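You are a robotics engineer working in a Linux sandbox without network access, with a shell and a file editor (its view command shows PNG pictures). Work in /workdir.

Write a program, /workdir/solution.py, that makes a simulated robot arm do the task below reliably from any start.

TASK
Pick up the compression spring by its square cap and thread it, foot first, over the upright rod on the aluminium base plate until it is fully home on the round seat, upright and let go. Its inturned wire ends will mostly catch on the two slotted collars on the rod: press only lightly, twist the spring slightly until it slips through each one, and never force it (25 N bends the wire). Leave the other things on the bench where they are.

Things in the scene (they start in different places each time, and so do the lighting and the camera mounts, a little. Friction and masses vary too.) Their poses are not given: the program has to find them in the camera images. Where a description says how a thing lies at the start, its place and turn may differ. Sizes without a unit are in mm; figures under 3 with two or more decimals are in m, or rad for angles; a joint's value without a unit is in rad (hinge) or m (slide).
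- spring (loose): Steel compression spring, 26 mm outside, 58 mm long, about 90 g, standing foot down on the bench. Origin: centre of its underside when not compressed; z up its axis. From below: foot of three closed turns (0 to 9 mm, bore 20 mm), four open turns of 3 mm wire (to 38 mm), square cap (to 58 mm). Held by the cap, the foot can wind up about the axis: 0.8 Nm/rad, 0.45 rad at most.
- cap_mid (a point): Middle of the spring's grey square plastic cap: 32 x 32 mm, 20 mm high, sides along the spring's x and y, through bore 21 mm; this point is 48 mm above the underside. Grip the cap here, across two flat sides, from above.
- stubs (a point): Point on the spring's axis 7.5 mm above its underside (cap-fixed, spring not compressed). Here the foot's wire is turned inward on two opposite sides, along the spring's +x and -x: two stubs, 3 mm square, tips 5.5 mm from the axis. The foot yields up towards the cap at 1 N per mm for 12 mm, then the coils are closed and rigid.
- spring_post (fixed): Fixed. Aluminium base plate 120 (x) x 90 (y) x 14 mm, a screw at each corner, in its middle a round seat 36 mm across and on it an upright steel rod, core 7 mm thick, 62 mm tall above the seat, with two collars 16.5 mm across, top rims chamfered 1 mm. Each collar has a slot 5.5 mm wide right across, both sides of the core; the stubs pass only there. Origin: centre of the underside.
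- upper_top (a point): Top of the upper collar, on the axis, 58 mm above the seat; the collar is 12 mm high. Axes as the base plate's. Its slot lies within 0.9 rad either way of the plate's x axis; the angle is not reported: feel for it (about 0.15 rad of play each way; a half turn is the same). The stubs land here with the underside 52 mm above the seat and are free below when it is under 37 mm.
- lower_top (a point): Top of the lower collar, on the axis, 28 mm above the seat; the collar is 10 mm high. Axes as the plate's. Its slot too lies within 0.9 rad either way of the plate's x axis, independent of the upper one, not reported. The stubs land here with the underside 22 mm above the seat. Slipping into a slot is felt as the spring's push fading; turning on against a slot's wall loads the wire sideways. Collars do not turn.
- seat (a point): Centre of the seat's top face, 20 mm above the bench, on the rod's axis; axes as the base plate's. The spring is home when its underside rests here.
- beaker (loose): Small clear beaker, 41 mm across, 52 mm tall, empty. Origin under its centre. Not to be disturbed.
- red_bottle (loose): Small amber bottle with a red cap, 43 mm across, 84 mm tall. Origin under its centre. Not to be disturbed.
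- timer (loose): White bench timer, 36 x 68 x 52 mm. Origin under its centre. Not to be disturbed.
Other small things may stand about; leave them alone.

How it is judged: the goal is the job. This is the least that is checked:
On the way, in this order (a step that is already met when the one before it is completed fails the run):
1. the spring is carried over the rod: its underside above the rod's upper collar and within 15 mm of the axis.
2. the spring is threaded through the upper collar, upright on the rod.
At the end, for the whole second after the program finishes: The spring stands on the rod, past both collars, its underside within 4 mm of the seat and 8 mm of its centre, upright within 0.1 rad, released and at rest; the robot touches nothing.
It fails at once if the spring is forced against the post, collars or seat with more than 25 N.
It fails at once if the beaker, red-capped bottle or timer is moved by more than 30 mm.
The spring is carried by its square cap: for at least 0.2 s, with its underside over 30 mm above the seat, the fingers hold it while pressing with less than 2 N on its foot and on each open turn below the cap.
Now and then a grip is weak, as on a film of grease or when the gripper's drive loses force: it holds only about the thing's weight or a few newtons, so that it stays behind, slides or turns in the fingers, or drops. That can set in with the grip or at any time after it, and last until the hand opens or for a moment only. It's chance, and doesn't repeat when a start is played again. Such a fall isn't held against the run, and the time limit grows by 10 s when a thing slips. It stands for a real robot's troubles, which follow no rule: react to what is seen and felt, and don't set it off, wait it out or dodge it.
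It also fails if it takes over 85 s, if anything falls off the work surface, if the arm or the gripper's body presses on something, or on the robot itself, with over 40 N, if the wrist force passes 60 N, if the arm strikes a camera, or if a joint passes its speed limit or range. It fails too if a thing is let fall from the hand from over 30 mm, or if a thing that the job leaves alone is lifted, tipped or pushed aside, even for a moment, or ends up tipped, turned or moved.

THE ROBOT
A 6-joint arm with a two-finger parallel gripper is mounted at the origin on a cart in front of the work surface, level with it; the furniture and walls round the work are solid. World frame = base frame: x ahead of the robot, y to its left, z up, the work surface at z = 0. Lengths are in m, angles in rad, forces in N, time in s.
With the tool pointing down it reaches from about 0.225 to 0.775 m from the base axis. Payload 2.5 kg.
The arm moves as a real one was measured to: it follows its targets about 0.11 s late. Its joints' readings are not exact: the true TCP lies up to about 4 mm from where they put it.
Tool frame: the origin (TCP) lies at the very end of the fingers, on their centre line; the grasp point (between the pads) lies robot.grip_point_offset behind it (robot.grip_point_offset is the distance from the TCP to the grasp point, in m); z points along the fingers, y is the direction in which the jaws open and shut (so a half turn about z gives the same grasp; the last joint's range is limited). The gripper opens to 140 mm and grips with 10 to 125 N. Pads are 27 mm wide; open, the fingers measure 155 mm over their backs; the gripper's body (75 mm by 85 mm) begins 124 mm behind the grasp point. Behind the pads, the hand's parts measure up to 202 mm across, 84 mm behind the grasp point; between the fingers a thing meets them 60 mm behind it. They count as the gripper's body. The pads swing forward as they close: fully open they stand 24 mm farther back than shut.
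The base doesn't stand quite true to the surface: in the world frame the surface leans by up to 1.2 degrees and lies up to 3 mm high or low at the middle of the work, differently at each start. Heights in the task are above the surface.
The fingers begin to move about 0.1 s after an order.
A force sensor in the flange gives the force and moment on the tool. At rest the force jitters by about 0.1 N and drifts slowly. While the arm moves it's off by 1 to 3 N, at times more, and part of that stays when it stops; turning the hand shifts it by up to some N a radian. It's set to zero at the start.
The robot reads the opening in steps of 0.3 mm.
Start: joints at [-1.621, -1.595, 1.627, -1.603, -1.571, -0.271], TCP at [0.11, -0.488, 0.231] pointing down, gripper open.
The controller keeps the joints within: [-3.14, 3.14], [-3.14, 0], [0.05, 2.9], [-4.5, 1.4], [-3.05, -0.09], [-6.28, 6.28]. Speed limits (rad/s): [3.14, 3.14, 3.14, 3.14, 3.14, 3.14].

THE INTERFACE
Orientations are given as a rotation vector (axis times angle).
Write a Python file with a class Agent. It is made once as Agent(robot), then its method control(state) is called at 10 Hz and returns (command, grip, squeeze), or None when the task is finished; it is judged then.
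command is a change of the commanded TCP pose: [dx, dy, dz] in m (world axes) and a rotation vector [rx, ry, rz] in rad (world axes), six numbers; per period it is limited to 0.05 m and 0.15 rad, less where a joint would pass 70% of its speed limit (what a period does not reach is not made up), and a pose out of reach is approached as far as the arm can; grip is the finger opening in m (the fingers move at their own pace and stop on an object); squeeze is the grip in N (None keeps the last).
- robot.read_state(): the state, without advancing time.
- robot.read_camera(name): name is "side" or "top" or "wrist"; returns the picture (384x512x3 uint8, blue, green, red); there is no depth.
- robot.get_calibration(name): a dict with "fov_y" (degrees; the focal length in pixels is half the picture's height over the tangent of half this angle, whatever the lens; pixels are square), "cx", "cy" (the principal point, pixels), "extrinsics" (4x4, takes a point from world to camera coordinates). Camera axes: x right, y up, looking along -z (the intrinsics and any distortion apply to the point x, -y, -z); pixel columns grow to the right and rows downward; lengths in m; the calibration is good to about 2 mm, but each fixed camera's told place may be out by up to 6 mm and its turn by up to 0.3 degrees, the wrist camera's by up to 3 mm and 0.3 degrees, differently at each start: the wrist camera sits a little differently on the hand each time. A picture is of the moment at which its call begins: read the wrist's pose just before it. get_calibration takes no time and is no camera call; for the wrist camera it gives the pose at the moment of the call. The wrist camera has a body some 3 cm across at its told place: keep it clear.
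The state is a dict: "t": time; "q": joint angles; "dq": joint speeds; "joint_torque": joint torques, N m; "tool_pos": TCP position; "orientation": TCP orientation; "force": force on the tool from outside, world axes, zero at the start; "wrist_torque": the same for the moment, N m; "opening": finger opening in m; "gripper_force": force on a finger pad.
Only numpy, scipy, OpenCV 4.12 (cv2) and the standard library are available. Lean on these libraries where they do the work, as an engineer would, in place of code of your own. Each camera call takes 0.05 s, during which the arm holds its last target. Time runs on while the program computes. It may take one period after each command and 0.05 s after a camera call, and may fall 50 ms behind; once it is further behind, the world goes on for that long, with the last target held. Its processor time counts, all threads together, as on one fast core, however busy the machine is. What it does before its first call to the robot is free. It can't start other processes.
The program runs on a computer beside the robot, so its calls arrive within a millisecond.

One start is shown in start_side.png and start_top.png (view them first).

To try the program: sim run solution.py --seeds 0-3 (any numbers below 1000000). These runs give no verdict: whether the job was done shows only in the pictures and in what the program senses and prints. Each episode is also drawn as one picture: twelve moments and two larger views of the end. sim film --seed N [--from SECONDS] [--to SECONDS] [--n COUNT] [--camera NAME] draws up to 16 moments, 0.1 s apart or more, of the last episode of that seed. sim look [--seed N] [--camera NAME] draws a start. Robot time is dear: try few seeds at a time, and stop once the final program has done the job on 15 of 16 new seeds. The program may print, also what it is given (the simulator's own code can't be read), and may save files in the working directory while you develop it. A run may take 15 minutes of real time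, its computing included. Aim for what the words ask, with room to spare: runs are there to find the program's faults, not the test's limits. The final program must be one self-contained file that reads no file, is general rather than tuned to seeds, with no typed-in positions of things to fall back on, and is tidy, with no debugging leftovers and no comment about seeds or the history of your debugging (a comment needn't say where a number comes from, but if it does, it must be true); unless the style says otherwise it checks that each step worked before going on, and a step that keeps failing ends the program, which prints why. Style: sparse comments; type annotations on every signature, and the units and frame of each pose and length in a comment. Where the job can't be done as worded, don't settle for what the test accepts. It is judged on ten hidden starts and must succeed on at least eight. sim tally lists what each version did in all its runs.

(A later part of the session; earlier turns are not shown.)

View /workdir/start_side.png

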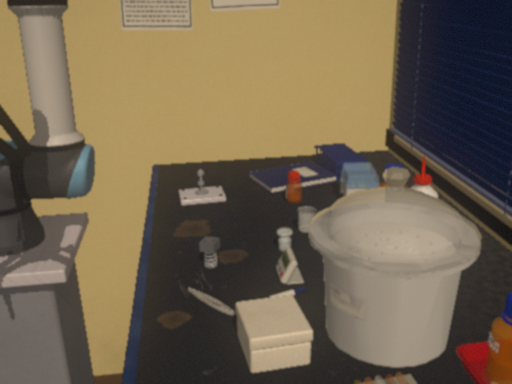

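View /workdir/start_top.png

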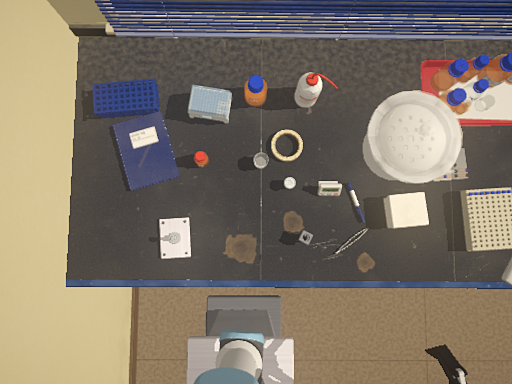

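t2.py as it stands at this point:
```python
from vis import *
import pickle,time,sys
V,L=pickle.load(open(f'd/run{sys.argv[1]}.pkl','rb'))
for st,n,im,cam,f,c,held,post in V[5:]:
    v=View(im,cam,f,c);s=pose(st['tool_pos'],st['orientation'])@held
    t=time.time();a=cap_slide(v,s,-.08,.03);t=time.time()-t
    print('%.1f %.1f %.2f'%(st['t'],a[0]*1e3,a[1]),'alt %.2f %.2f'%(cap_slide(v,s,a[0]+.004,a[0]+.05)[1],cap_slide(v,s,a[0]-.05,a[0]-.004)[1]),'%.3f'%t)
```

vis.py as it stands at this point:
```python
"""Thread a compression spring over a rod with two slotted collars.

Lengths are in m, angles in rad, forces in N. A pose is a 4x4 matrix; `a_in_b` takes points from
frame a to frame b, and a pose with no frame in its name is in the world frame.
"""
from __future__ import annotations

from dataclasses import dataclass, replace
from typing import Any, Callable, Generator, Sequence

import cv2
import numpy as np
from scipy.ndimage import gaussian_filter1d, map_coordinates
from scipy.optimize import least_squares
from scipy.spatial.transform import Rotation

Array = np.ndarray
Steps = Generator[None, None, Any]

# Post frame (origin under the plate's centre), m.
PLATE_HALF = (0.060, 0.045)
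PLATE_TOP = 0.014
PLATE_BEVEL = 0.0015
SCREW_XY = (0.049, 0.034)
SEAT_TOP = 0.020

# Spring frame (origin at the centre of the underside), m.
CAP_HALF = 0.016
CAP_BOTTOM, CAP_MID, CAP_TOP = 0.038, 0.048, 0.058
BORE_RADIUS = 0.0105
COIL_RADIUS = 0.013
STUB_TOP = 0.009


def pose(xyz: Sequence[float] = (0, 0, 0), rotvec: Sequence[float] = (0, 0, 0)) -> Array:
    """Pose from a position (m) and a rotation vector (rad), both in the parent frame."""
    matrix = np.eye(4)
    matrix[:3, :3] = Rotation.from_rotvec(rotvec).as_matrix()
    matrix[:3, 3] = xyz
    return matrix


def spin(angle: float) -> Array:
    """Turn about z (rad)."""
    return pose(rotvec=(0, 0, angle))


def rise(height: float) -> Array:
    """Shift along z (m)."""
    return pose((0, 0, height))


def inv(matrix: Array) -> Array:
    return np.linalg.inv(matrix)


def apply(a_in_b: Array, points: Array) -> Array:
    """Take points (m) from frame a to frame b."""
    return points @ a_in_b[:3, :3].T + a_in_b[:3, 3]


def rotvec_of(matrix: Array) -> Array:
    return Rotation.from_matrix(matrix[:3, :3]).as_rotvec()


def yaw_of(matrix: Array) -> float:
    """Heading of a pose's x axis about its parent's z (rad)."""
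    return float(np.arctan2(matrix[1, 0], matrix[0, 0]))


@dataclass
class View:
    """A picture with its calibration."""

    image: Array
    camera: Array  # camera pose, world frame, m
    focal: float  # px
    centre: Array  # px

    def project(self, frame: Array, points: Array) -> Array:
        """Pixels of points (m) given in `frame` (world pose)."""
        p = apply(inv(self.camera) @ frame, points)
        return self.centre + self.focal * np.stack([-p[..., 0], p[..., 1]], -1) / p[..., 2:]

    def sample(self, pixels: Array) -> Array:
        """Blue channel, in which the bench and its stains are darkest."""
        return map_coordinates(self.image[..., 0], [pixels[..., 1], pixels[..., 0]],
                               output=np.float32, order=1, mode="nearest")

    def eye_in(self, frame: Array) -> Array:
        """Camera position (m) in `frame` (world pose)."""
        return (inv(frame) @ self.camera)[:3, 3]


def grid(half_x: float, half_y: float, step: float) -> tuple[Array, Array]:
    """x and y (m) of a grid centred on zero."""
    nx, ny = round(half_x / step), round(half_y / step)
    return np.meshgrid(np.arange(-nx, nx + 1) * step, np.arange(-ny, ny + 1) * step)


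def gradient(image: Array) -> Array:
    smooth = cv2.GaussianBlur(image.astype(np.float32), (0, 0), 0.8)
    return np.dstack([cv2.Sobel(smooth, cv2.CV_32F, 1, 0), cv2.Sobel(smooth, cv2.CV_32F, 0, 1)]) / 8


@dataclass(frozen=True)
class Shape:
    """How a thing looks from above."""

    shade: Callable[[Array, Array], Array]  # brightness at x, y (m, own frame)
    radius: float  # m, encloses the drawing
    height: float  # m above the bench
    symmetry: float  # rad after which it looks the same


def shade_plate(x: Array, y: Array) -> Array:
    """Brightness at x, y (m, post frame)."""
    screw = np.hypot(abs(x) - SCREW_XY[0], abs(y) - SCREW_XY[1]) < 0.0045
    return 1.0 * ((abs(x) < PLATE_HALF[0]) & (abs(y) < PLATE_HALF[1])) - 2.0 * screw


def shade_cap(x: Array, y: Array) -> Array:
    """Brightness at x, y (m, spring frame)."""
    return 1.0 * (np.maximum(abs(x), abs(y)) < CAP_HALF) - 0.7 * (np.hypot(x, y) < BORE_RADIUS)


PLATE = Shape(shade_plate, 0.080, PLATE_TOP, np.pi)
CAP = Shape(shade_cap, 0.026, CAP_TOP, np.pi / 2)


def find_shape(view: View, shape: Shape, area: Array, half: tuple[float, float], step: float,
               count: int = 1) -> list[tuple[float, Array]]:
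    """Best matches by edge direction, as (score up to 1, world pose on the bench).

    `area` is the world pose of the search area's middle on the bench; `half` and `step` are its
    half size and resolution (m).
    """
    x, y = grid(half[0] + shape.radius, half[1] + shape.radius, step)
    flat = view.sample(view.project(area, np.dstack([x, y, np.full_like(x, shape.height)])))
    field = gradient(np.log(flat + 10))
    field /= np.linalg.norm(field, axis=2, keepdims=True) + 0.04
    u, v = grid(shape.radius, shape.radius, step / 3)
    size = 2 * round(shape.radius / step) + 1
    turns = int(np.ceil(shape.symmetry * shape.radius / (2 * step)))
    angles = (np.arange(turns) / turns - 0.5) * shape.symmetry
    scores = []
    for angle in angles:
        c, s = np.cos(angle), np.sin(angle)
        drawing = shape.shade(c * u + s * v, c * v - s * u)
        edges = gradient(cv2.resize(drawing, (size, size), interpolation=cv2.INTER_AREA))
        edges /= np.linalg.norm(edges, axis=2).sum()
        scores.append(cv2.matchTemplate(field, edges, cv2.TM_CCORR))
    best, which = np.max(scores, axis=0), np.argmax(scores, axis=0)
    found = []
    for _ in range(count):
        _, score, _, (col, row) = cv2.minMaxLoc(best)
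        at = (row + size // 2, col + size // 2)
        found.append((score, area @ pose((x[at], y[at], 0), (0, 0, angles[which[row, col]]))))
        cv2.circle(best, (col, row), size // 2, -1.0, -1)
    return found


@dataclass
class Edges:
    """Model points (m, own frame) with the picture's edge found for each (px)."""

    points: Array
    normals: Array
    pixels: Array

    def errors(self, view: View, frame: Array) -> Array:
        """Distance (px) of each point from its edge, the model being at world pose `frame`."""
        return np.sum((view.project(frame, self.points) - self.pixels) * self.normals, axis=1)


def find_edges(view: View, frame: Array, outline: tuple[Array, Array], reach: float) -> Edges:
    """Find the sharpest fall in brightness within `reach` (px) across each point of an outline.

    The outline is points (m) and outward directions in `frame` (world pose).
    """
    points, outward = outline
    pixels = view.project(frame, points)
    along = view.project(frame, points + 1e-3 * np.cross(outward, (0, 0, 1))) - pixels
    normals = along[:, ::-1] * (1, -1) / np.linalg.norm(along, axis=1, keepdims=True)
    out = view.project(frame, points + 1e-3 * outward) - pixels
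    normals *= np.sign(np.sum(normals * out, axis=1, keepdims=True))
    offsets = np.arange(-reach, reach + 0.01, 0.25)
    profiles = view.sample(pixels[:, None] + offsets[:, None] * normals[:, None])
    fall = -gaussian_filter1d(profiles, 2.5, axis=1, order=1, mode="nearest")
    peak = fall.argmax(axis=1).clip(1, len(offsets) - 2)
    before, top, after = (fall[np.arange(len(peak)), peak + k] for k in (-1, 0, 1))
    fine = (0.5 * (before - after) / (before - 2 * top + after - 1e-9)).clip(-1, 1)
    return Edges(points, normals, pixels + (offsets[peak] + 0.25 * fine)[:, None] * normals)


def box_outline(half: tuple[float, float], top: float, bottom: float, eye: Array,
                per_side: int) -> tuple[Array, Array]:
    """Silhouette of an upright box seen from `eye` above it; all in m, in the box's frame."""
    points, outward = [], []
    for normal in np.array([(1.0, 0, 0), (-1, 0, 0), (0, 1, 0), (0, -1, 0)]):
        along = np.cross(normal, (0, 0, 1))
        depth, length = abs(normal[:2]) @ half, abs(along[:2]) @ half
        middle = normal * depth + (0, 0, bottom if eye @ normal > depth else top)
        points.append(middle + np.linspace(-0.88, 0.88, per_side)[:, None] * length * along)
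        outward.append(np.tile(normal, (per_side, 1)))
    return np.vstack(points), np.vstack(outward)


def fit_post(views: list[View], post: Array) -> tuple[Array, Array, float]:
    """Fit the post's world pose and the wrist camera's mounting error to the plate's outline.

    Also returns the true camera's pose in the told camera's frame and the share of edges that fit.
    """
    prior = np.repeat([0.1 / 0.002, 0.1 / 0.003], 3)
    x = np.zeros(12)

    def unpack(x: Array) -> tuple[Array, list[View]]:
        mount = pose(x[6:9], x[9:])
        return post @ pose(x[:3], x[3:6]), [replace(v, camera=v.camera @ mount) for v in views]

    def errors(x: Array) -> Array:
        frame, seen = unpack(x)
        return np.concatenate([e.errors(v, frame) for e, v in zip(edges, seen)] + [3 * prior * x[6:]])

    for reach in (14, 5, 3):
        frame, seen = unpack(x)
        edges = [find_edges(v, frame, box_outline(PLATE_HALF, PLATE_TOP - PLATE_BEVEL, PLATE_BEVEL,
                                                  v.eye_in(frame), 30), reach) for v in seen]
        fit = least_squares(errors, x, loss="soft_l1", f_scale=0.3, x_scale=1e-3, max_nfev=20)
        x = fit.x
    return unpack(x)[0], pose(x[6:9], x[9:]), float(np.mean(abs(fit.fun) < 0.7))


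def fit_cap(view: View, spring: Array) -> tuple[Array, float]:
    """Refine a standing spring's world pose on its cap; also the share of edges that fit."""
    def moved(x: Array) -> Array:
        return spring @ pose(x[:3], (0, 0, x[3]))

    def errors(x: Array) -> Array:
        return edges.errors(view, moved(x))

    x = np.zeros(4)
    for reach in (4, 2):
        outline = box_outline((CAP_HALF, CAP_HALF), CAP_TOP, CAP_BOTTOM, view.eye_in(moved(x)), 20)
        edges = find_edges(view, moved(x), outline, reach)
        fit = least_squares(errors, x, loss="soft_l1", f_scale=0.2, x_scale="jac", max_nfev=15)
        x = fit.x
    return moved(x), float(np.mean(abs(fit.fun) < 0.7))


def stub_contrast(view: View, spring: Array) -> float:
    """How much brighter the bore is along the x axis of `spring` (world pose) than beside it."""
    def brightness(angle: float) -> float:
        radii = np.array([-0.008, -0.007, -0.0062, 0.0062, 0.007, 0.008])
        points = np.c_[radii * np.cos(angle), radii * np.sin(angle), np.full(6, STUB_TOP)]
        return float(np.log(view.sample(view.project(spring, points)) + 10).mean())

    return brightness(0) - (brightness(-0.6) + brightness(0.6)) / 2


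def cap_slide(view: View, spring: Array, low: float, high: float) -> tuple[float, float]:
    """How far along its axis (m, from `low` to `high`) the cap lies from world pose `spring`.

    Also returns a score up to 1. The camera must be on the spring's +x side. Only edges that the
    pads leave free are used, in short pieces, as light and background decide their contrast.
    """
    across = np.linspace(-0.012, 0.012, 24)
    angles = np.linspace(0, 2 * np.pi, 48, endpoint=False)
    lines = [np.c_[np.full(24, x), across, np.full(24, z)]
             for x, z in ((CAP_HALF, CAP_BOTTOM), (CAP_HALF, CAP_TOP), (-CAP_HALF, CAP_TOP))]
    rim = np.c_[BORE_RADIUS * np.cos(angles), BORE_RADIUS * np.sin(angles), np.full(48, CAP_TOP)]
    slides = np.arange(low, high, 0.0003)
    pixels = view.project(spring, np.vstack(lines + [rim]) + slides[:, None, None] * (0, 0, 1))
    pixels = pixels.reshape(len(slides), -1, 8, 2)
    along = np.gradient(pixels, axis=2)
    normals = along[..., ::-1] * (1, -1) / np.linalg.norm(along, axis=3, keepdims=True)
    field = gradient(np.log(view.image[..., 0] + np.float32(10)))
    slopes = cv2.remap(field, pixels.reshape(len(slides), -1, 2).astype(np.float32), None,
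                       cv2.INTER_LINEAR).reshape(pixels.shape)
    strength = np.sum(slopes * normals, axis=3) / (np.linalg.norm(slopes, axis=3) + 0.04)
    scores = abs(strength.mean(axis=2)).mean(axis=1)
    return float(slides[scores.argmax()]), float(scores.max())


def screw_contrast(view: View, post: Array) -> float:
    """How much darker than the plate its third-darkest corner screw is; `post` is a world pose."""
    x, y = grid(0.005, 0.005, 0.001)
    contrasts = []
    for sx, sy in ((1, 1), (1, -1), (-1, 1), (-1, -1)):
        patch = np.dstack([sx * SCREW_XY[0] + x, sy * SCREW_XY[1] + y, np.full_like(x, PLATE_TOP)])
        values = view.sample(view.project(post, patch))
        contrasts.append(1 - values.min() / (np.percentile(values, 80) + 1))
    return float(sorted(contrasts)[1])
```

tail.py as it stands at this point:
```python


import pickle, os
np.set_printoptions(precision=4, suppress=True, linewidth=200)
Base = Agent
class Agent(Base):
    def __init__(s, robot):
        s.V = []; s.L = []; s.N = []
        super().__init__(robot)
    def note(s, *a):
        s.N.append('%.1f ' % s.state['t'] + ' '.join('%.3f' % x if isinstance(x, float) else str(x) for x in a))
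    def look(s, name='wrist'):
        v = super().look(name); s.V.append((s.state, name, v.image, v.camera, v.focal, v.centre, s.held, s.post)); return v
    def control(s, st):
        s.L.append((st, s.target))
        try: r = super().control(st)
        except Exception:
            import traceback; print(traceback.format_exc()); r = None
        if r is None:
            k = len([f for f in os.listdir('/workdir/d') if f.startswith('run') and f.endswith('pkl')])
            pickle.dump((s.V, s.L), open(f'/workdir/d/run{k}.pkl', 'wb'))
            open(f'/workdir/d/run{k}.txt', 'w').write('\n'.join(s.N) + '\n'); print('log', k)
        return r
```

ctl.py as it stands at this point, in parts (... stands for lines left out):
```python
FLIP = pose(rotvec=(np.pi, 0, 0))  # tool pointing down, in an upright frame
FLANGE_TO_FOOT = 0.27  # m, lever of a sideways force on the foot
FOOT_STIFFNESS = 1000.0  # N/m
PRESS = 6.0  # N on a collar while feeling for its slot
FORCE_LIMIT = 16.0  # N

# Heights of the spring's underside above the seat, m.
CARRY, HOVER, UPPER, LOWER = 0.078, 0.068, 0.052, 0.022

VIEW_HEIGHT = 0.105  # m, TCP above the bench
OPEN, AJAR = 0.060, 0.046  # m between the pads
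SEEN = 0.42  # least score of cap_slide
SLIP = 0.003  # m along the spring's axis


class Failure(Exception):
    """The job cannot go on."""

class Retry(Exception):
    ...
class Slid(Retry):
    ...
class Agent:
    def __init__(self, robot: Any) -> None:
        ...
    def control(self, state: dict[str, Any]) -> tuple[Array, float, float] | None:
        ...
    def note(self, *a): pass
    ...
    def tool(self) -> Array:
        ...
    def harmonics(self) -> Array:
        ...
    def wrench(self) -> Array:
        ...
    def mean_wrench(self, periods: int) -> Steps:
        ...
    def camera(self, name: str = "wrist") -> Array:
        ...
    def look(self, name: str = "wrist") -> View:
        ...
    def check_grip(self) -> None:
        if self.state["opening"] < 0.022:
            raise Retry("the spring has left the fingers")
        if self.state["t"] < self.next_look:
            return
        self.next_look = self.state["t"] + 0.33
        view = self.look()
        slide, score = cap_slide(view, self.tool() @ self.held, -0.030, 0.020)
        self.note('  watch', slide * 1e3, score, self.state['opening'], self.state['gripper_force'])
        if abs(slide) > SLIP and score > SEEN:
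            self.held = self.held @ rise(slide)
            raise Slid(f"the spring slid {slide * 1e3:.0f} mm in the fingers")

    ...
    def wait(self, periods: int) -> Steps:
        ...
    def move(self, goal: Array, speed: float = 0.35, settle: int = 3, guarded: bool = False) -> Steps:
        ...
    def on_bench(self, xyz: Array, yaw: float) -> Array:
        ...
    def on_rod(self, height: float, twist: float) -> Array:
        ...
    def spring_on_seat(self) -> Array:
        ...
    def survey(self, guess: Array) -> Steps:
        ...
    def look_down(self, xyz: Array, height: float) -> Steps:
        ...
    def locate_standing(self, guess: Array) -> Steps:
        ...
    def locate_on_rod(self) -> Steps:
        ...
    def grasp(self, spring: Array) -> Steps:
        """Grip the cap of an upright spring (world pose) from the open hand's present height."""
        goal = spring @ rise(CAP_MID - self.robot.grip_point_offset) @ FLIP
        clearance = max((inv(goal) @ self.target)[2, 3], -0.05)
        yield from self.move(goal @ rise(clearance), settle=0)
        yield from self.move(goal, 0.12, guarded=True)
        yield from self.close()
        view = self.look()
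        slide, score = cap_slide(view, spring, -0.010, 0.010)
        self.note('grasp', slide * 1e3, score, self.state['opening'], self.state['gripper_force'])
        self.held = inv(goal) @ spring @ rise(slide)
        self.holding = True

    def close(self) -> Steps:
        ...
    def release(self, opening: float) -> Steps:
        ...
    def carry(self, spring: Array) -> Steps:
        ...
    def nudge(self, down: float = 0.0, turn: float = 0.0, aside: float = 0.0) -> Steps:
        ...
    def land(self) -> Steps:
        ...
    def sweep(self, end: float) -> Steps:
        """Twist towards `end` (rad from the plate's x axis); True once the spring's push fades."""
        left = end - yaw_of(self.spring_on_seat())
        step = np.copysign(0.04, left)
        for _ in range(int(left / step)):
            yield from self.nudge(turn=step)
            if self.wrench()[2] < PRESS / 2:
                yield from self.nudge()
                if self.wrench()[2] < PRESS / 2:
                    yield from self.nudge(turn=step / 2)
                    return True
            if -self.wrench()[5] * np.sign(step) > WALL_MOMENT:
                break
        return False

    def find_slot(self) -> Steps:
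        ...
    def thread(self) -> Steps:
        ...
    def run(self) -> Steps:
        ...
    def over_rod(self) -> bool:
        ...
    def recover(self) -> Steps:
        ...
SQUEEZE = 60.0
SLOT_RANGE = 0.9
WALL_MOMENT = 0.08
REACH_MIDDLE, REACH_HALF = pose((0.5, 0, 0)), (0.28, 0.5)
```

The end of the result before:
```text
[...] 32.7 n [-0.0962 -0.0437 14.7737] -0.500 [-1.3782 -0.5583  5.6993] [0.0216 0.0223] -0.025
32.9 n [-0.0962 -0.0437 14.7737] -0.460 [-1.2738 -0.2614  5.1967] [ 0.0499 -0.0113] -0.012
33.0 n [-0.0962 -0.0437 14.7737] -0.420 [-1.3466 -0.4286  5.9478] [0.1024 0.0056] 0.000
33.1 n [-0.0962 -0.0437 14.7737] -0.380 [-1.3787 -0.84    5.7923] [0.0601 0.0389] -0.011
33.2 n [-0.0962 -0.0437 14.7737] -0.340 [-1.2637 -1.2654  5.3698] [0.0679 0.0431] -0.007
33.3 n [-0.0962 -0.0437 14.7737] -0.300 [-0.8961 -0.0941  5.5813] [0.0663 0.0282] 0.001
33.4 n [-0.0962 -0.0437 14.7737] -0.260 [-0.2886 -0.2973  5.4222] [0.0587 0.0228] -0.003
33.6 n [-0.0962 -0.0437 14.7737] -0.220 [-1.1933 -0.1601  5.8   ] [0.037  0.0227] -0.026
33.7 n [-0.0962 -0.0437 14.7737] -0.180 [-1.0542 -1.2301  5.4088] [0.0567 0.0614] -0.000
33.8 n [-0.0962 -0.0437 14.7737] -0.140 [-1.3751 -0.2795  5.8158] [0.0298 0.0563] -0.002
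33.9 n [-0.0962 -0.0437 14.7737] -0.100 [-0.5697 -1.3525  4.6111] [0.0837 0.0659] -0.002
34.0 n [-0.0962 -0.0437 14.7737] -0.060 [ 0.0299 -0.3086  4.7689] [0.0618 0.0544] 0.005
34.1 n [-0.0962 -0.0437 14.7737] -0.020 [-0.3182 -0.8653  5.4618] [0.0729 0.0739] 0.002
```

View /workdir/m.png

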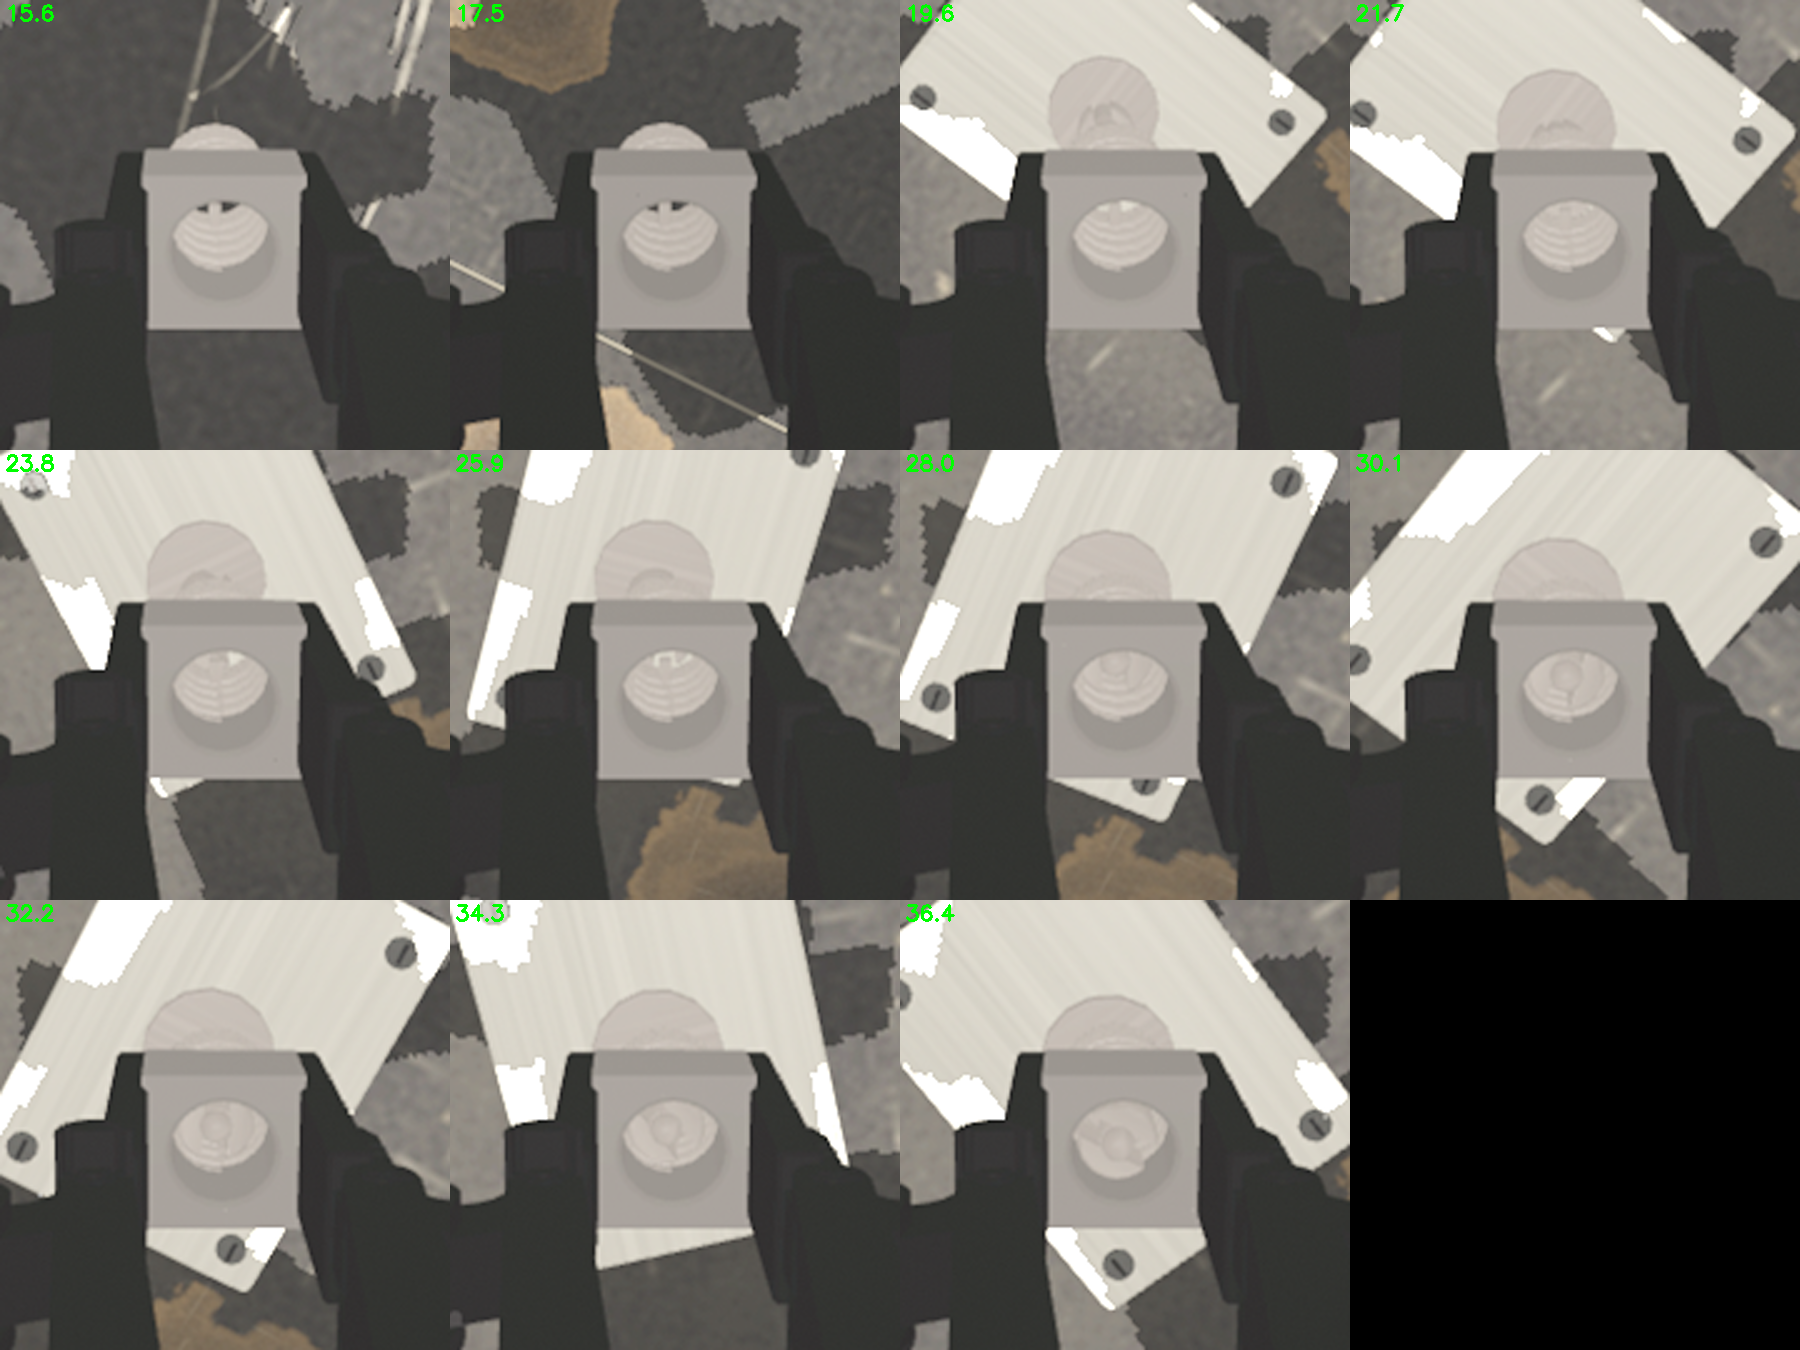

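```bash
cd /workdir; cat > t3.py <<'E'
import pickle,vis
from vis import *
np.set_printoptions(precision=4,suppress=True,linewidth=200)
src=open('vis.py').read()
variants={'base':[], 'side5':[('PLATE_TOP - PLATE_BEVEL, PLATE_BEVEL','PLATE_TOP - PLATE_BEVEL, 0.005')],
'noside':[('        points.append(middle','        if eye @ normal > depth and depth>.03: continue\n        points.append(middle')],
'prior':[('0.1 / 0.003]','0.1 / 0.001]')],
'noside+prior':[('        points.append(middle','        if eye @ normal > depth and depth>.03: continue\n        points.append(middle'),('0.1 / 0.003]','0.1 / 0.001]')],
}
for name,rep in variants.items():
  s=src
  for a,b in rep: assert a in s; s=s.replace(a,b)
  import types,sys;M=types.ModuleType('mm');sys.modules['mm']=M;exec(s,M.__dict__);print(name)
  for k in range(5):
    V,L=pickle.load(open(f'd/run{k}.pkl','rb'))
    vs=[View(v[2],v[3],v[4],v[5]) for v in V]
    T=[pose(v[0]['tool_pos'],v[0]['orientation']) for v in V]
    X=inv(T[1])@vs[1].camera
    post,m,q=M.fit_post(vs[1:4],V[-1][7])
    nad=replace(vs[4],camera=T[4]@X@m);g=replace(vs[5],camera=T[5]@X@m)
    def ob(p,yaw):
        x,y,_=apply(inv(post),p);return post@pose((x,y,0),(0,0,yaw-yaw_of(post)))
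    sp,_=fit_cap(nad,ob(T[5][:3,3],yaw_of(T[5])));z=sp[2,3];sp=ob(sp[:3,3],yaw_of(sp))
    sp2=ob(T[5][:3,3],yaw_of(T[5]))
    print(k,post[:3,3]*1e3,rotvec_of(post)[:2],m[:3,3]*1e3,rotvec_of(m),'%.3f'%q,'slide %.1f'%(cap_slide(g,sp,-.01,.01)[0]*1e3),'capz %.1f'%((z-sp[2,3])*1e3),(inv(T[5])@sp)[:3,3]*1e3)
E
python3 t3.py
```

```text
base
0 [453.8443 295.3708  -3.0791] [-0.0006  0.0222] [-0.1636  0.9578  0.1893] [ 0.0007 -0.0057 -0.0006] 0.992 slide -0.1 capz 4.6 [ 0.0133  0.0081 33.6821]
1 [525.6784  76.1352  -5.4792] [ 0.012  -0.0092] [0.0128 3.3026 0.3837] [-0.0107  0.0001  0.0001] 0.984 slide -2.8 capz 5.1 [-0.0252  0.0095 29.2293]
2 [499.0646 126.6672  -3.9594] [0.0036 0.0192] [ 1.6611 -0.7809 -0.1563] [0.0005 0.0056 0.0008] 0.989 slide 3.8 capz 8.3 [-0.007  -0.0045 29.2105]
3 [605.347   43.2232  -6.3666] [0.0204 0.0087] [1.0375 0.4901 0.1065] [-0.0083  0.0065  0.0008] 0.989 slide -1.6 capz 6.9 [-0.0082 -0.0225 29.2336]
4 [473.897  193.3494  -3.912 ] [0.0113 0.0022] [1.7834 2.6556 0.3543] [-0.002   0.0089  0.0009] 0.997 slide -1.0 capz 5.2 [ 0.0051 -0.0137 29.2253]
side5
0 [453.8126 295.3898  -3.1571] [-0.007  0.021] [-0.0285 -0.3296 -0.0746] [ 0.0043 -0.0054 -0.0006] 0.992 slide -1.9 capz 2.5 [-0.1862  0.4389 31.5562]
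1 [525.6782  76.1404  -5.4406] [ 0.0134 -0.0089] [-0.0317  1.0694  0.2107] [-0.0046 -0.      0.    ] 0.997 slide -1.0 capz 5.7 [-0.3523  0.5241 29.5685]
2 [499.0427 126.678   -3.6977] [0.0045 0.0184] [ 1.2539 -0.5272 -0.109 ] [-0.0006  0.0045  0.0007] 1.000 slide 3.5 capz 8.4 [-0.0424 -0.1635 29.2705]
3 [605.3338  43.2452  -6.3291] [0.018  0.0098] [-0.0826 -0.446  -0.0932] [-0.0058  0.0033  0.0005] 0.995 slide -1.0 capz 6.4 [-0.0499 -0.4244 28.7708]
4 [473.8998 193.3958  -3.6041] [0.0086 0.003 ] [-0.2135  1.9832  0.3102] [-0.0005  0.0031  0.0005] 1.000 slide -0.4 capz 4.4 [ 0.2721 -0.3818 28.3581]
noside
0 [453.8315 295.316   -2.9664] [0.0021 0.0228] [1.177  0.2264 0.0493] [ 0.0025 -0.0019 -0.0002] 1.000 slide 0.8 capz 5.4 [-0.3117  0.2112 34.5211]
1 [525.654   76.1843  -5.5817] [ 0.0073 -0.0123] [-0.67   -0.1622 -0.0344] [-0.001  -0.0019 -0.0005] 1.000 slide -1.6 capz 4.5 [-0.1842  0.7084 28.3419]
2 [499.0164 126.72    -3.5445] [0.0006 0.0169] [-0.2581 -1.2203 -0.2284] [ 0.0011  0.0001 -0.    ] 1.000 slide 2.0 capz 7.1 [-0.2556 -0.1619 27.934 ]
3 [605.3056  43.2456  -6.3344] [0.0182 0.0081] [-0.9268 -2.5959 -0.3501] [0.0002 0.0008 0.    ] 1.000 slide 1.7 capz 6.9 [-0.0532 -0.9291 28.9631]
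4 [473.8933 193.3906  -3.4811] [0.0098 0.0028] [-0.7795  1.4038  0.2529] [0.001  0.0014 0.0002] 1.000 slide 0.8 capz 4.6 [ 0.4435 -0.5708 28.4915]
prior
0 [453.8415 295.3688  -3.0627] [0.0012 0.022 ] [1.2709 1.1509 0.2182] [ 0.0001 -0.0015 -0.0002] 0.992 slide 0.5 capz 5.2 [ 0.0576  0.1909 34.3316]
1 [525.6873  76.1285  -5.7779] [ 0.0113 -0.0124] [-0.0049  0.8064  0.168 ] [-0.0033  0.0001  0.    ] 0.984 slide -0.7 capz 5.9 [-0.115   0.2961 29.6891]
2 [499.0639 126.6683  -3.8292] [0.001  0.0185] [ 0.1954 -0.6713 -0.1357] [0.0001 0.0013 0.0002] 0.986 slide 2.3 capz 7.4 [-0.0382 -0.1484 28.2855]
3 [605.3545  43.2251  -6.7155] [0.0187 0.0063] [-0.6503 -1.6628 -0.2773] [-0.0018  0.0015  0.0002] 0.989 slide 1.1 capz 7.3 [ 0.1004 -0.419  29.5565]
4 [473.9014 193.3558  -3.8662] [0.0102 0.0017] [0.2874 2.1356 0.3237] [-0.0005  0.0045  0.0002] 0.997 slide -0.7 capz 4.9 [ 0.2267 -0.1271 28.8777]
noside+prior
0 [453.8317 295.3092  -2.8231] [0.0028 0.0232] [1.7017 0.8865 0.1774] [ 0.0004 -0.0004 -0.    ] 0.996 slide 0.8 capz 5.5 [-0.2069  0.2733 34.6172]
1 [525.6548  76.1801  -5.6606] [ 0.0079 -0.0126] [-0.1591 -0.446  -0.0943] [-0.0002 -0.0004 -0.0001] 1.000 slide -1.0 capz 4.8 [-0.1423  0.7751 28.6135]
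2 [499.0166 126.7206  -3.4825] [0.0005 0.0171] [-0.2805 -0.9256 -0.1837] [ 0.0002  0.     -0.    ] 1.000 slide 1.7 capz 7.0 [-0.2179 -0.1844 27.8454]
3 [605.3057  43.2467  -6.3113] [0.018  0.0081] [-1.1564 -2.5602 -0.3481] [0.     0.0001 0.    ] 1.000 slide 1.7 capz 6.8 [-0.0156 -0.9456 28.9052]
4 [473.8945 193.3929  -3.3963] [0.0094 0.0031] [-1.1759  1.6395  0.2797] [0.0002 0.0003 0.    ] 1.000 slide 0.8 capz 4.5 [ 0.5043 -0.5597 28.3296]
```

```bash
cd /workdir; python3 - <<'E'
s=open('vis.py').read()
a=s.index('def box_outline');b=s.index('def fit_post')
s=s[:a]+'''def rectangle(half: tuple[float, float], z: float, eye: Array, per_side: int) -> tuple[Array, Array]:
    """Outline of a box's top, without the edges blurred by a side face that `eye` can see.

    All in m, in the box's frame.
    """
    points, outward = [], []
    for normal in np.array([(1.0, 0, 0), (-1, 0, 0), (0, 1, 0), (0, -1, 0)]):
        along = np.cross(normal, (0, 0, 1))
        depth, length = abs(normal[:2]) @ half, abs(along[:2]) @ half
        if eye @ normal < depth + 0.005:
            spots = np.linspace(-0.88, 0.88, per_side)[:, None] * length * along
            points.append(normal * depth + (0, 0, z) + spots)
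            outward.append(np.tile(normal, (per_side, 1)))
    return np.vstack(points), np.vstack(outward)


'''+s[b:]
def rep(a,b):
    global s
    assert a in s,a
    s=s.replace(a,b)
rep('''        edges = [find_edges(v, frame, box_outline(PLATE_HALF, PLATE_TOP - PLATE_BEVEL, PLATE_BEVEL,
                                                  v.eye_in(frame), 30), reach) for v in seen]''','''        edges = [find_edges(v, frame, rectangle(PLATE_HALF, PLATE_RIM, v.eye_in(frame), 30), reach)
                 for v in seen]''')
rep('PLATE_BEVEL = 0.0015','PLATE_RIM = 0.0125  # height of the outline, under the bevel')
rep('box_outline((CAP_HALF, CAP_HALF), CAP_TOP, CAP_BOTTOM, view','rectangle((CAP_HALF, CAP_HALF), CAP_TOP, view')
rep('np.repeat([0.1 / 0.002, 0.1 / 0.003], 3)','np.repeat([0.3 / 0.002, 0.3 / 0.002], 3)')
rep('3 * prior','prior')
rep('(np.linalg.norm(slopes, axis=3) + 0.04)','(np.linalg.norm(slopes, axis=3) + 0.015)')
open('vis.py','w').write(s)
s=open('ctl.py').read()
rep('self.held = inv(goal) @ spring @ rise(slide)','self.held, self.sighting = inv(goal) @ spring, slide')
rep('self.tool() @ self.held, -0.030','self.tool() @ self.held @ rise(self.sighting), -0.030')
rep('''        for _ in range(int(left / step)):
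            yield from self.nudge(turn=step)
            if self.wrench()[2] < PRESS / 2:
                yield from self.nudge()
                if self.wrench()[2] < PRESS / 2:
''','''        pushes = [self.wrench()[2]]
        for _ in range(int(left / step)):
            yield from self.nudge(turn=step)
            pushes.append(self.wrench()[2])
            faded = max(np.median(pushes[-7:]), PRESS * 0.7) / 2
            if pushes[-1] < faded:
                yield from self.nudge()
                if self.wrench()[2] < faded:
''')
open('ctl.py','w').write(s)
E
cat > t2.py <<'E'
from vis import *
import pickle,time,sys
for k in range(5):
  V,L=pickle.load(open(f'd/run{k}.pkl','rb'));o=[]
  for st,n,im,cam,f,c,held,post in V[6:-1:8]:
    v=View(im,cam,f,c);s=pose(st['tool_pos'],st['orientation'])@held
    a=cap_slide(v,s,-.03,.02)
    o.append('%.2f/%.2f'%(a[1],max(cap_slide(v,s,a[0]+.005,a[0]+.03)[1],cap_slide(v,s,a[0]-.03,a[0]-.005)[1])))
  post=V[-1][7];st,n,im,cam,f,c,held,_=V[-1];T=pose(st['tool_pos'],st['orientation'])
  print(*o,'end',np.round(cap_slide(View(im,cam,f,c),post@rise(.02)@spin(yaw_of(inv(post)@T)),-.01,.062),3),'empty',[np.round(cap_slide(View(*v[2:6]),post@rise(.02)@spin(yaw_of(inv(post)@pose(v[0]['tool_pos'],v[0]['orientation']))),-.01,.062),3).tolist() for v in V[1:4]])
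E
python3 t2.py
```

```text
0.69/0.46 end [-0.     0.756] empty [[-0.001, 0.404], [-0.001, 0.247], [-0.001, 0.314]]
0.54/0.38 0.65/0.42 0.61/0.41 0.64/0.40 0.63/0.38 0.65/0.41 0.65/0.40 0.66/0.39 end [-0.001  0.652] empty [[0.012, 0.326], [0.038, 0.264], [0.014, 0.287]]
0.69/0.49 0.76/0.49 0.76/0.52 0.79/0.53 0.73/0.52 0.76/0.55 0.78/0.54 0.75/0.45 end [0.002 0.712] empty [[0.06, 0.279], [-0.01, 0.312], [-0.01, 0.411]]
0.71/0.46 0.83/0.55 0.84/0.58 0.85/0.54 0.75/0.56 0.73/0.56 0.75/0.60 0.73/0.60 end [0.   0.86] empty [[-0.01, 0.396], [-0.01, 0.429], [0.005, 0.37]]
0.71/0.44 0.76/0.54 0.78/0.49 0.82/0.53 0.81/0.55 0.78/0.53 0.75/0.54 0.79/0.52 end [-0.     0.789] empty [[0.051, 0.265], [0.046, 0.283], [0.022, 0.334]]
```

```bash
cd /workdir; sed -i 's/^SEEN = 0.42/SEEN = 0.48/' ctl.py; cat vis.py ctl.py tail.py > dev.py; sim run dev.py --seeds 6-13 | grep -v drawn; for k in 5 6 7 8 9 10 11 12; do echo $k; grep -v ' n \[\|watch' d/run$k.txt | tail -n +2; grep watch d/run$k.txt | awk '{printf "%.1f ",$3}'; echo; done
```

```text
seed 6: ran (40.3 s, 0.65 s of it while the program computed)
  peaks (forces smoothed over 0.04 s; joint_speed as a share of its limit): {'wrist_N': 5.25, 'joint_speed': 0.39}
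  printed:
    The spring is home.
    log 6
seed 7: ran (34.27 s, 0.62 s of it while the program computed)
  peaks (forces smoothed over 0.04 s; joint_speed as a share of its limit): {'wrist_N': 4.17, 'joint_speed': 0.39}
  printed:
    The spring is home.
    log 5
seed 8: ran (38.09 s, 0.64 s of it while the program computed)
  peaks (forces smoothed over 0.04 s; joint_speed as a share of its limit): {'wrist_N': 5.7, 'joint_speed': 0.39}
  printed:
    The spring is home.
    log 9
seed 9: ran (54.79 s, 0.59 s of it while the program computed)
  peaks (forces smoothed over 0.04 s; joint_speed as a share of its limit): {'wrist_N': 4.4, 'joint_speed': 0.39}
  printed:
    Trying again: the spring slid 3 mm in the fingers
    Trying again: the spring slid 3 mm in the fingers
    Trying again: the spring slid 3 mm in the fingers
    Trying again: the spring slid 3 mm in the fingers
    Giving up: the spring keeps slipping
    log 8
seed 10: ran (34.07 s, 0.62 s of it while the program computed)
  peaks (forces smoothed over 0.04 s; joint_speed as a share of its limit): {'wrist_N': 5.54, 'joint_speed': 0.39}
  printed:
    The spring is home.
    log 7
seed 11: ran (36.19 s, 0.64 s of it while the program computed)
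  peaks (forces smoothed over 0.04 s; joint_speed as a share of its limit): {'wrist_N': 5.0, 'joint_speed': 0.41}
  printed:
    The spring is home.
    log 12
seed 12: ran (34.88 s, 0.62 s of it while the program computed)
  peaks (forces smoothed over 0.04 s; joint_speed as a share of its limit): {'wrist_N': 4.87, 'joint_speed': 0.41}
  printed:
    The spring is home.
    log 10
seed 13: ran (27.83 s, 0.78 s of it while the program computed)
  peaks (forces smoothed over 0.04 s; joint_speed as a share of its limit): {'wrist_N': 5.83, 'joint_speed': 0.39}
  printed:
    The spring is home.
    log 11
8 run
5
9.8 post 1.000 [ 0.5465  0.1672 -0.0001] [ 0.0133 -0.0009 -0.1859] [ 0.0003 -0.0002 -0.    ] [0.0011 0.0002 0.0001]
13.0 cap 0.733 1.000 [ 0.5163 -0.233  -0.0014] -0.005 0.377 [ 0.0012 -0.0016  0.3283] [0.7775874137878418, -0.13495874404907227]
15.5 grasp -0.700 0.620 0.030 62.362
21.8 landed 55.187 5.187
25.7 landed 26.183 5.496
31.2 landed 2.828 3.645
32.9 on rod 0.000 0.745
0.0 0.0 0.0 0.9 0.0 0.0 0.0 0.0 0.3 0.0 -0.3 -0.3 -0.3 -0.3 -0.3 -0.3 -0.3 -0.3 -0.3 -0.3 -0.3 -0.3 -0.3 0.0 0.3 -0.3 -0.3 -0.9 -0.3 0.0 -1.2 0.0 -0.3 0.0 -0.3 -0.3 -0.3 -0.3 -0.3 0.0 0.0 0.0 0.0 -0.3 0.0 0.0 
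6
9.7 post 1.000 [ 0.5991  0.1074 -0.0004] [ 0.005   0.0219 -0.0828] [-0.001  -0.0002 -0.    ] [ 0.0008 -0.     -0.0001]
12.8 cap 0.730 1.000 [ 0.4676 -0.2252  0.0072] 0.000 -0.368 [ 0.0041 -0.0035  0.3283] [0.8033616542816162, -0.11185026168823242]
15.1 grasp -0.700 0.741 0.030 61.878
21.6 landed 52.347 5.349
28.1 landed 22.669 4.827
37.1 landed 0.372 4.706
38.9 on rod 0.000 0.894
-0.3 0.0 -0.3 -0.3 0.0 0.0 0.0 0.0 1.5 1.5 1.8 1.8 1.8 1.8 1.8 1.8 2.4 0.3 0.6 1.2 1.8 0.0 -0.3 1.5 2.4 1.8 0.9 1.2 1.2 1.5 1.8 2.1 1.8 1.2 0.6 1.2 1.8 2.1 2.4 0.0 1.8 2.1 0.9 0.3 0.3 0.6 2.1 1.8 0.0 2.1 2.1 2.4 2.4 1.5 1.2 1.2 0.6 0.9 1.5 -0.3 0.0 1.2 1.2 0.3 
7
9.4 post 0.997 [ 0.5704  0.0363 -0.004 ] [ 0.0066  0.0203 -0.2402] [0.0015 0.0006 0.0001] [ 0.0011 -0.0012 -0.0001]
12.2 cap 0.769 1.000 [ 0.5952 -0.2511 -0.0019] -0.007 0.140 [0.0012 0.003  0.3283] [0.9055659770965576, 0.08498120307922363]
14.5 grasp 2.300 0.691 0.030 60.419
20.5 landed 53.099 4.599
26.5 landed 22.120 5.022
31.0 landed 1.019 5.902
32.7 on rod 0.001 0.828
-0.3 -0.3 -0.3 0.0 -0.3 -0.3 0.0 0.0 -1.5 -1.2 -1.2 -1.2 -1.2 -1.2 -1.2 -0.9 -0.9 -0.9 -0.9 -0.9 -1.2 -1.2 -1.2 -0.9 -1.5 -1.5 -1.2 -1.2 -1.2 -1.2 -0.9 -0.3 -1.5 -1.5 -1.5 -1.5 -1.2 -1.2 -1.2 -1.2 -1.2 -0.9 -0.9 -1.2 -1.5 -1.5 -0.9 -1.2 
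8
9.6 post 0.996 [ 0.5855  0.0845 -0.0063] [-0.0034  0.0195  0.1979] [-0.0016 -0.0007 -0.0001] [-0.0007  0.0008  0.0001]
12.0 cap 0.778 1.000 [ 0.6481 -0.0024 -0.0022] -0.007 -0.098 [0.0076 0.0031 0.3283] [0.9760148525238037, -0.00538182258605957]
14.2 grasp -0.100 0.763 0.030 61.031
19.3 RETRY the spring slid 3 mm in the fingers
21.5 search 0.810 [ 0.648  -0.0024 -0.007 ]
22.8 cap 0.797 1.000 [ 0.6482 -0.0022 -0.0021] -0.007 -0.086 [-0.0001 -0.0002  0.3283] [0.9572432041168213, -0.0030570030212402344]
25.0 grasp -0.100 0.754 0.030 61.031
30.1 RETRY the spring slid 3 mm in the fingers
32.3 search 0.808 [ 0.6481 -0.0022 -0.007 ]
33.6 cap 0.793 1.000 [ 0.6483 -0.002  -0.0022] -0.007 -0.074 [-0.0001 -0.0002  0.3283] [0.9512600898742676, -0.009456396102905273]
35.8 grasp -0.100 0.765 0.030 61.029
40.9 RETRY the spring slid 3 mm in the fingers
43.1 search 0.808 [ 0.6482 -0.002  -0.007 ]
44.4 cap 0.796 1.000 [ 0.6485 -0.0018 -0.0022] -0.007 -0.063 [-0.0001 -0.0002  0.3283] [0.9674232006072998, -0.005660057067871094]
46.6 grasp 0.200 0.763 0.030 61.029
52.3 RETRY the spring slid 3 mm in the fingers
53.4 on rod 0.025 0.667
0.0 0.0 0.0 0.0 0.0 0.0 3.3 0.0 -0.3 -0.3 0.0 0.0 -0.3 3.3 0.0 -0.3 -0.3 -0.3 0.0 -0.3 3.3 -0.3 -0.3 -0.3 -0.6 -0.6 -0.6 0.9 2.1 2.1 2.1 2.1 2.1 2.1 2.1 3.3 
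9
9.2 post 0.993 [ 0.4061  0.1117 -0.0027] [-0.0007  0.0152  0.2028] [0.0003 0.0003 0.0001] [0.0007 0.0004 0.0001]
12.1 cap 0.731 1.000 [ 0.4623 -0.2075  0.0039] -0.003 -0.020 [-0.0002 -0.0025  0.3283] [-0.04217410087585449, 0.8165857791900635]
15.6 grasp 2.300 0.704 0.030 61.397
21.9 landed 52.308 5.309
29.3 landed 22.978 5.174
34.9 landed 1.204 3.729
36.7 on rod 0.003 0.767
0.0 0.0 -0.3 -0.3 -0.3 -0.3 -0.3 -0.3 -0.3 -0.9 -0.9 -0.9 -0.9 -0.9 -0.9 -0.6 -0.6 -0.9 -0.9 -0.9 -0.9 -1.2 -0.9 0.3 0.0 -0.9 -0.9 -0.9 -0.9 -0.9 -0.6 -1.2 -0.3 -1.5 -0.9 -0.6 -0.9 -0.9 -1.5 -1.5 -0.9 -1.2 0.0 -0.9 0.0 -0.9 -1.2 -1.5 -0.9 -0.9 -0.9 -0.9 -0.6 -0.6 -0.6 -0.6 
10
10.0 post 1.000 [ 0.4123  0.2868 -0.0062] [-0.0102 -0.0094 -0.2217] [ 0.0003 -0.0014 -0.0002] [0.0004 0.     0.    ]
13.1 cap 0.673 1.000 [ 0.6014 -0.0932  0.0057] -0.000 0.659 [0.0036 0.0038 0.3283] [-0.014774084091186523, 0.6150014400482178]
16.0 grasp 0.200 0.689 0.029 62.395
22.6 landed 53.190 4.690
31.8 landed 0.739 4.548
33.5 on rod 0.001 0.788
0.0 0.0 0.0 0.0 0.0 0.0 0.0 -0.3 -0.3 -1.5 -1.2 -1.2 -1.2 -1.2 -1.2 -0.9 0.3 -1.5 -1.5 -1.5 -1.5 -0.9 -0.9 -1.5 -1.5 0.0 -0.9 -1.2 -0.9 -0.9 -1.2 -1.5 -0.3 0.3 0.3 -1.5 -1.5 -1.5 -1.5 -1.2 -0.9 -0.3 -0.3 -0.6 -0.6 -0.3 
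11
9.9 post 1.000 [ 0.4933  0.1815 -0.0003] [ 0.0024  0.0182 -0.1645] [-0.002  -0.0008 -0.0002] [-0.0007  0.001   0.0001]
12.5 cap 0.713 1.000 [ 0.5333 -0.0008  0.0018] -0.002 -0.015 [0.0047 0.0008 0.3283] [1.1426596641540527, -0.014670729637145996]
14.7 grasp 1.100 0.677 0.030 62.064
24.7 landed 0.354 5.855
26.5 on rod 0.001 0.726
0.0 -0.3 -0.3 -0.3 -0.6 -0.3 -0.6 -0.6 -0.9 -0.9 -0.9 -0.9 -0.9 -0.9 -0.9 -0.9 -0.9 -0.9 -1.5 -0.9 -1.2 -0.6 -0.9 -1.2 -0.9 -0.9 -0.9 -1.8 -1.8 -0.9 
12
9.4 post 1.000 [ 0.5303  0.0564 -0.0094] [-0.0047 -0.0022 -0.3274] [-0.0015  0.0016  0.0003] [0.0007 0.0017 0.0002]
11.9 cap 0.729 1.000 [ 0.4868 -0.1213 -0.0044] -0.009 0.280 [-0.0067  0.0011  0.3282] [-0.03281140327453613, 1.0978858470916748]
15.2 grasp -0.100 0.732 0.030 60.501
20.5 landed 52.630 4.130
28.4 landed 23.616 5.486
33.1 landed 2.209 4.093
34.8 on rod -0.002 0.806
-0.3 -0.6 -0.3 -0.6 -0.6 -0.9 -1.2 -1.2 -1.2 -1.2 -1.2 -1.2 -1.2 -0.3 -0.6 -1.5 -1.2 -0.6 -1.2 -2.7 -0.9 0.0 -0.6 -0.3 -0.3 -0.6 -0.3 -0.3 -0.6 -0.9 -1.2 -0.9 -0.6 -0.6 -0.9 -0.9 -0.9 -0.3 -0.6 -0.6 0.0 -0.3 -0.3 -0.3 -0.6 -0.6 -0.3 -2.7 -1.8 -1.5 -1.5 -0.9
```

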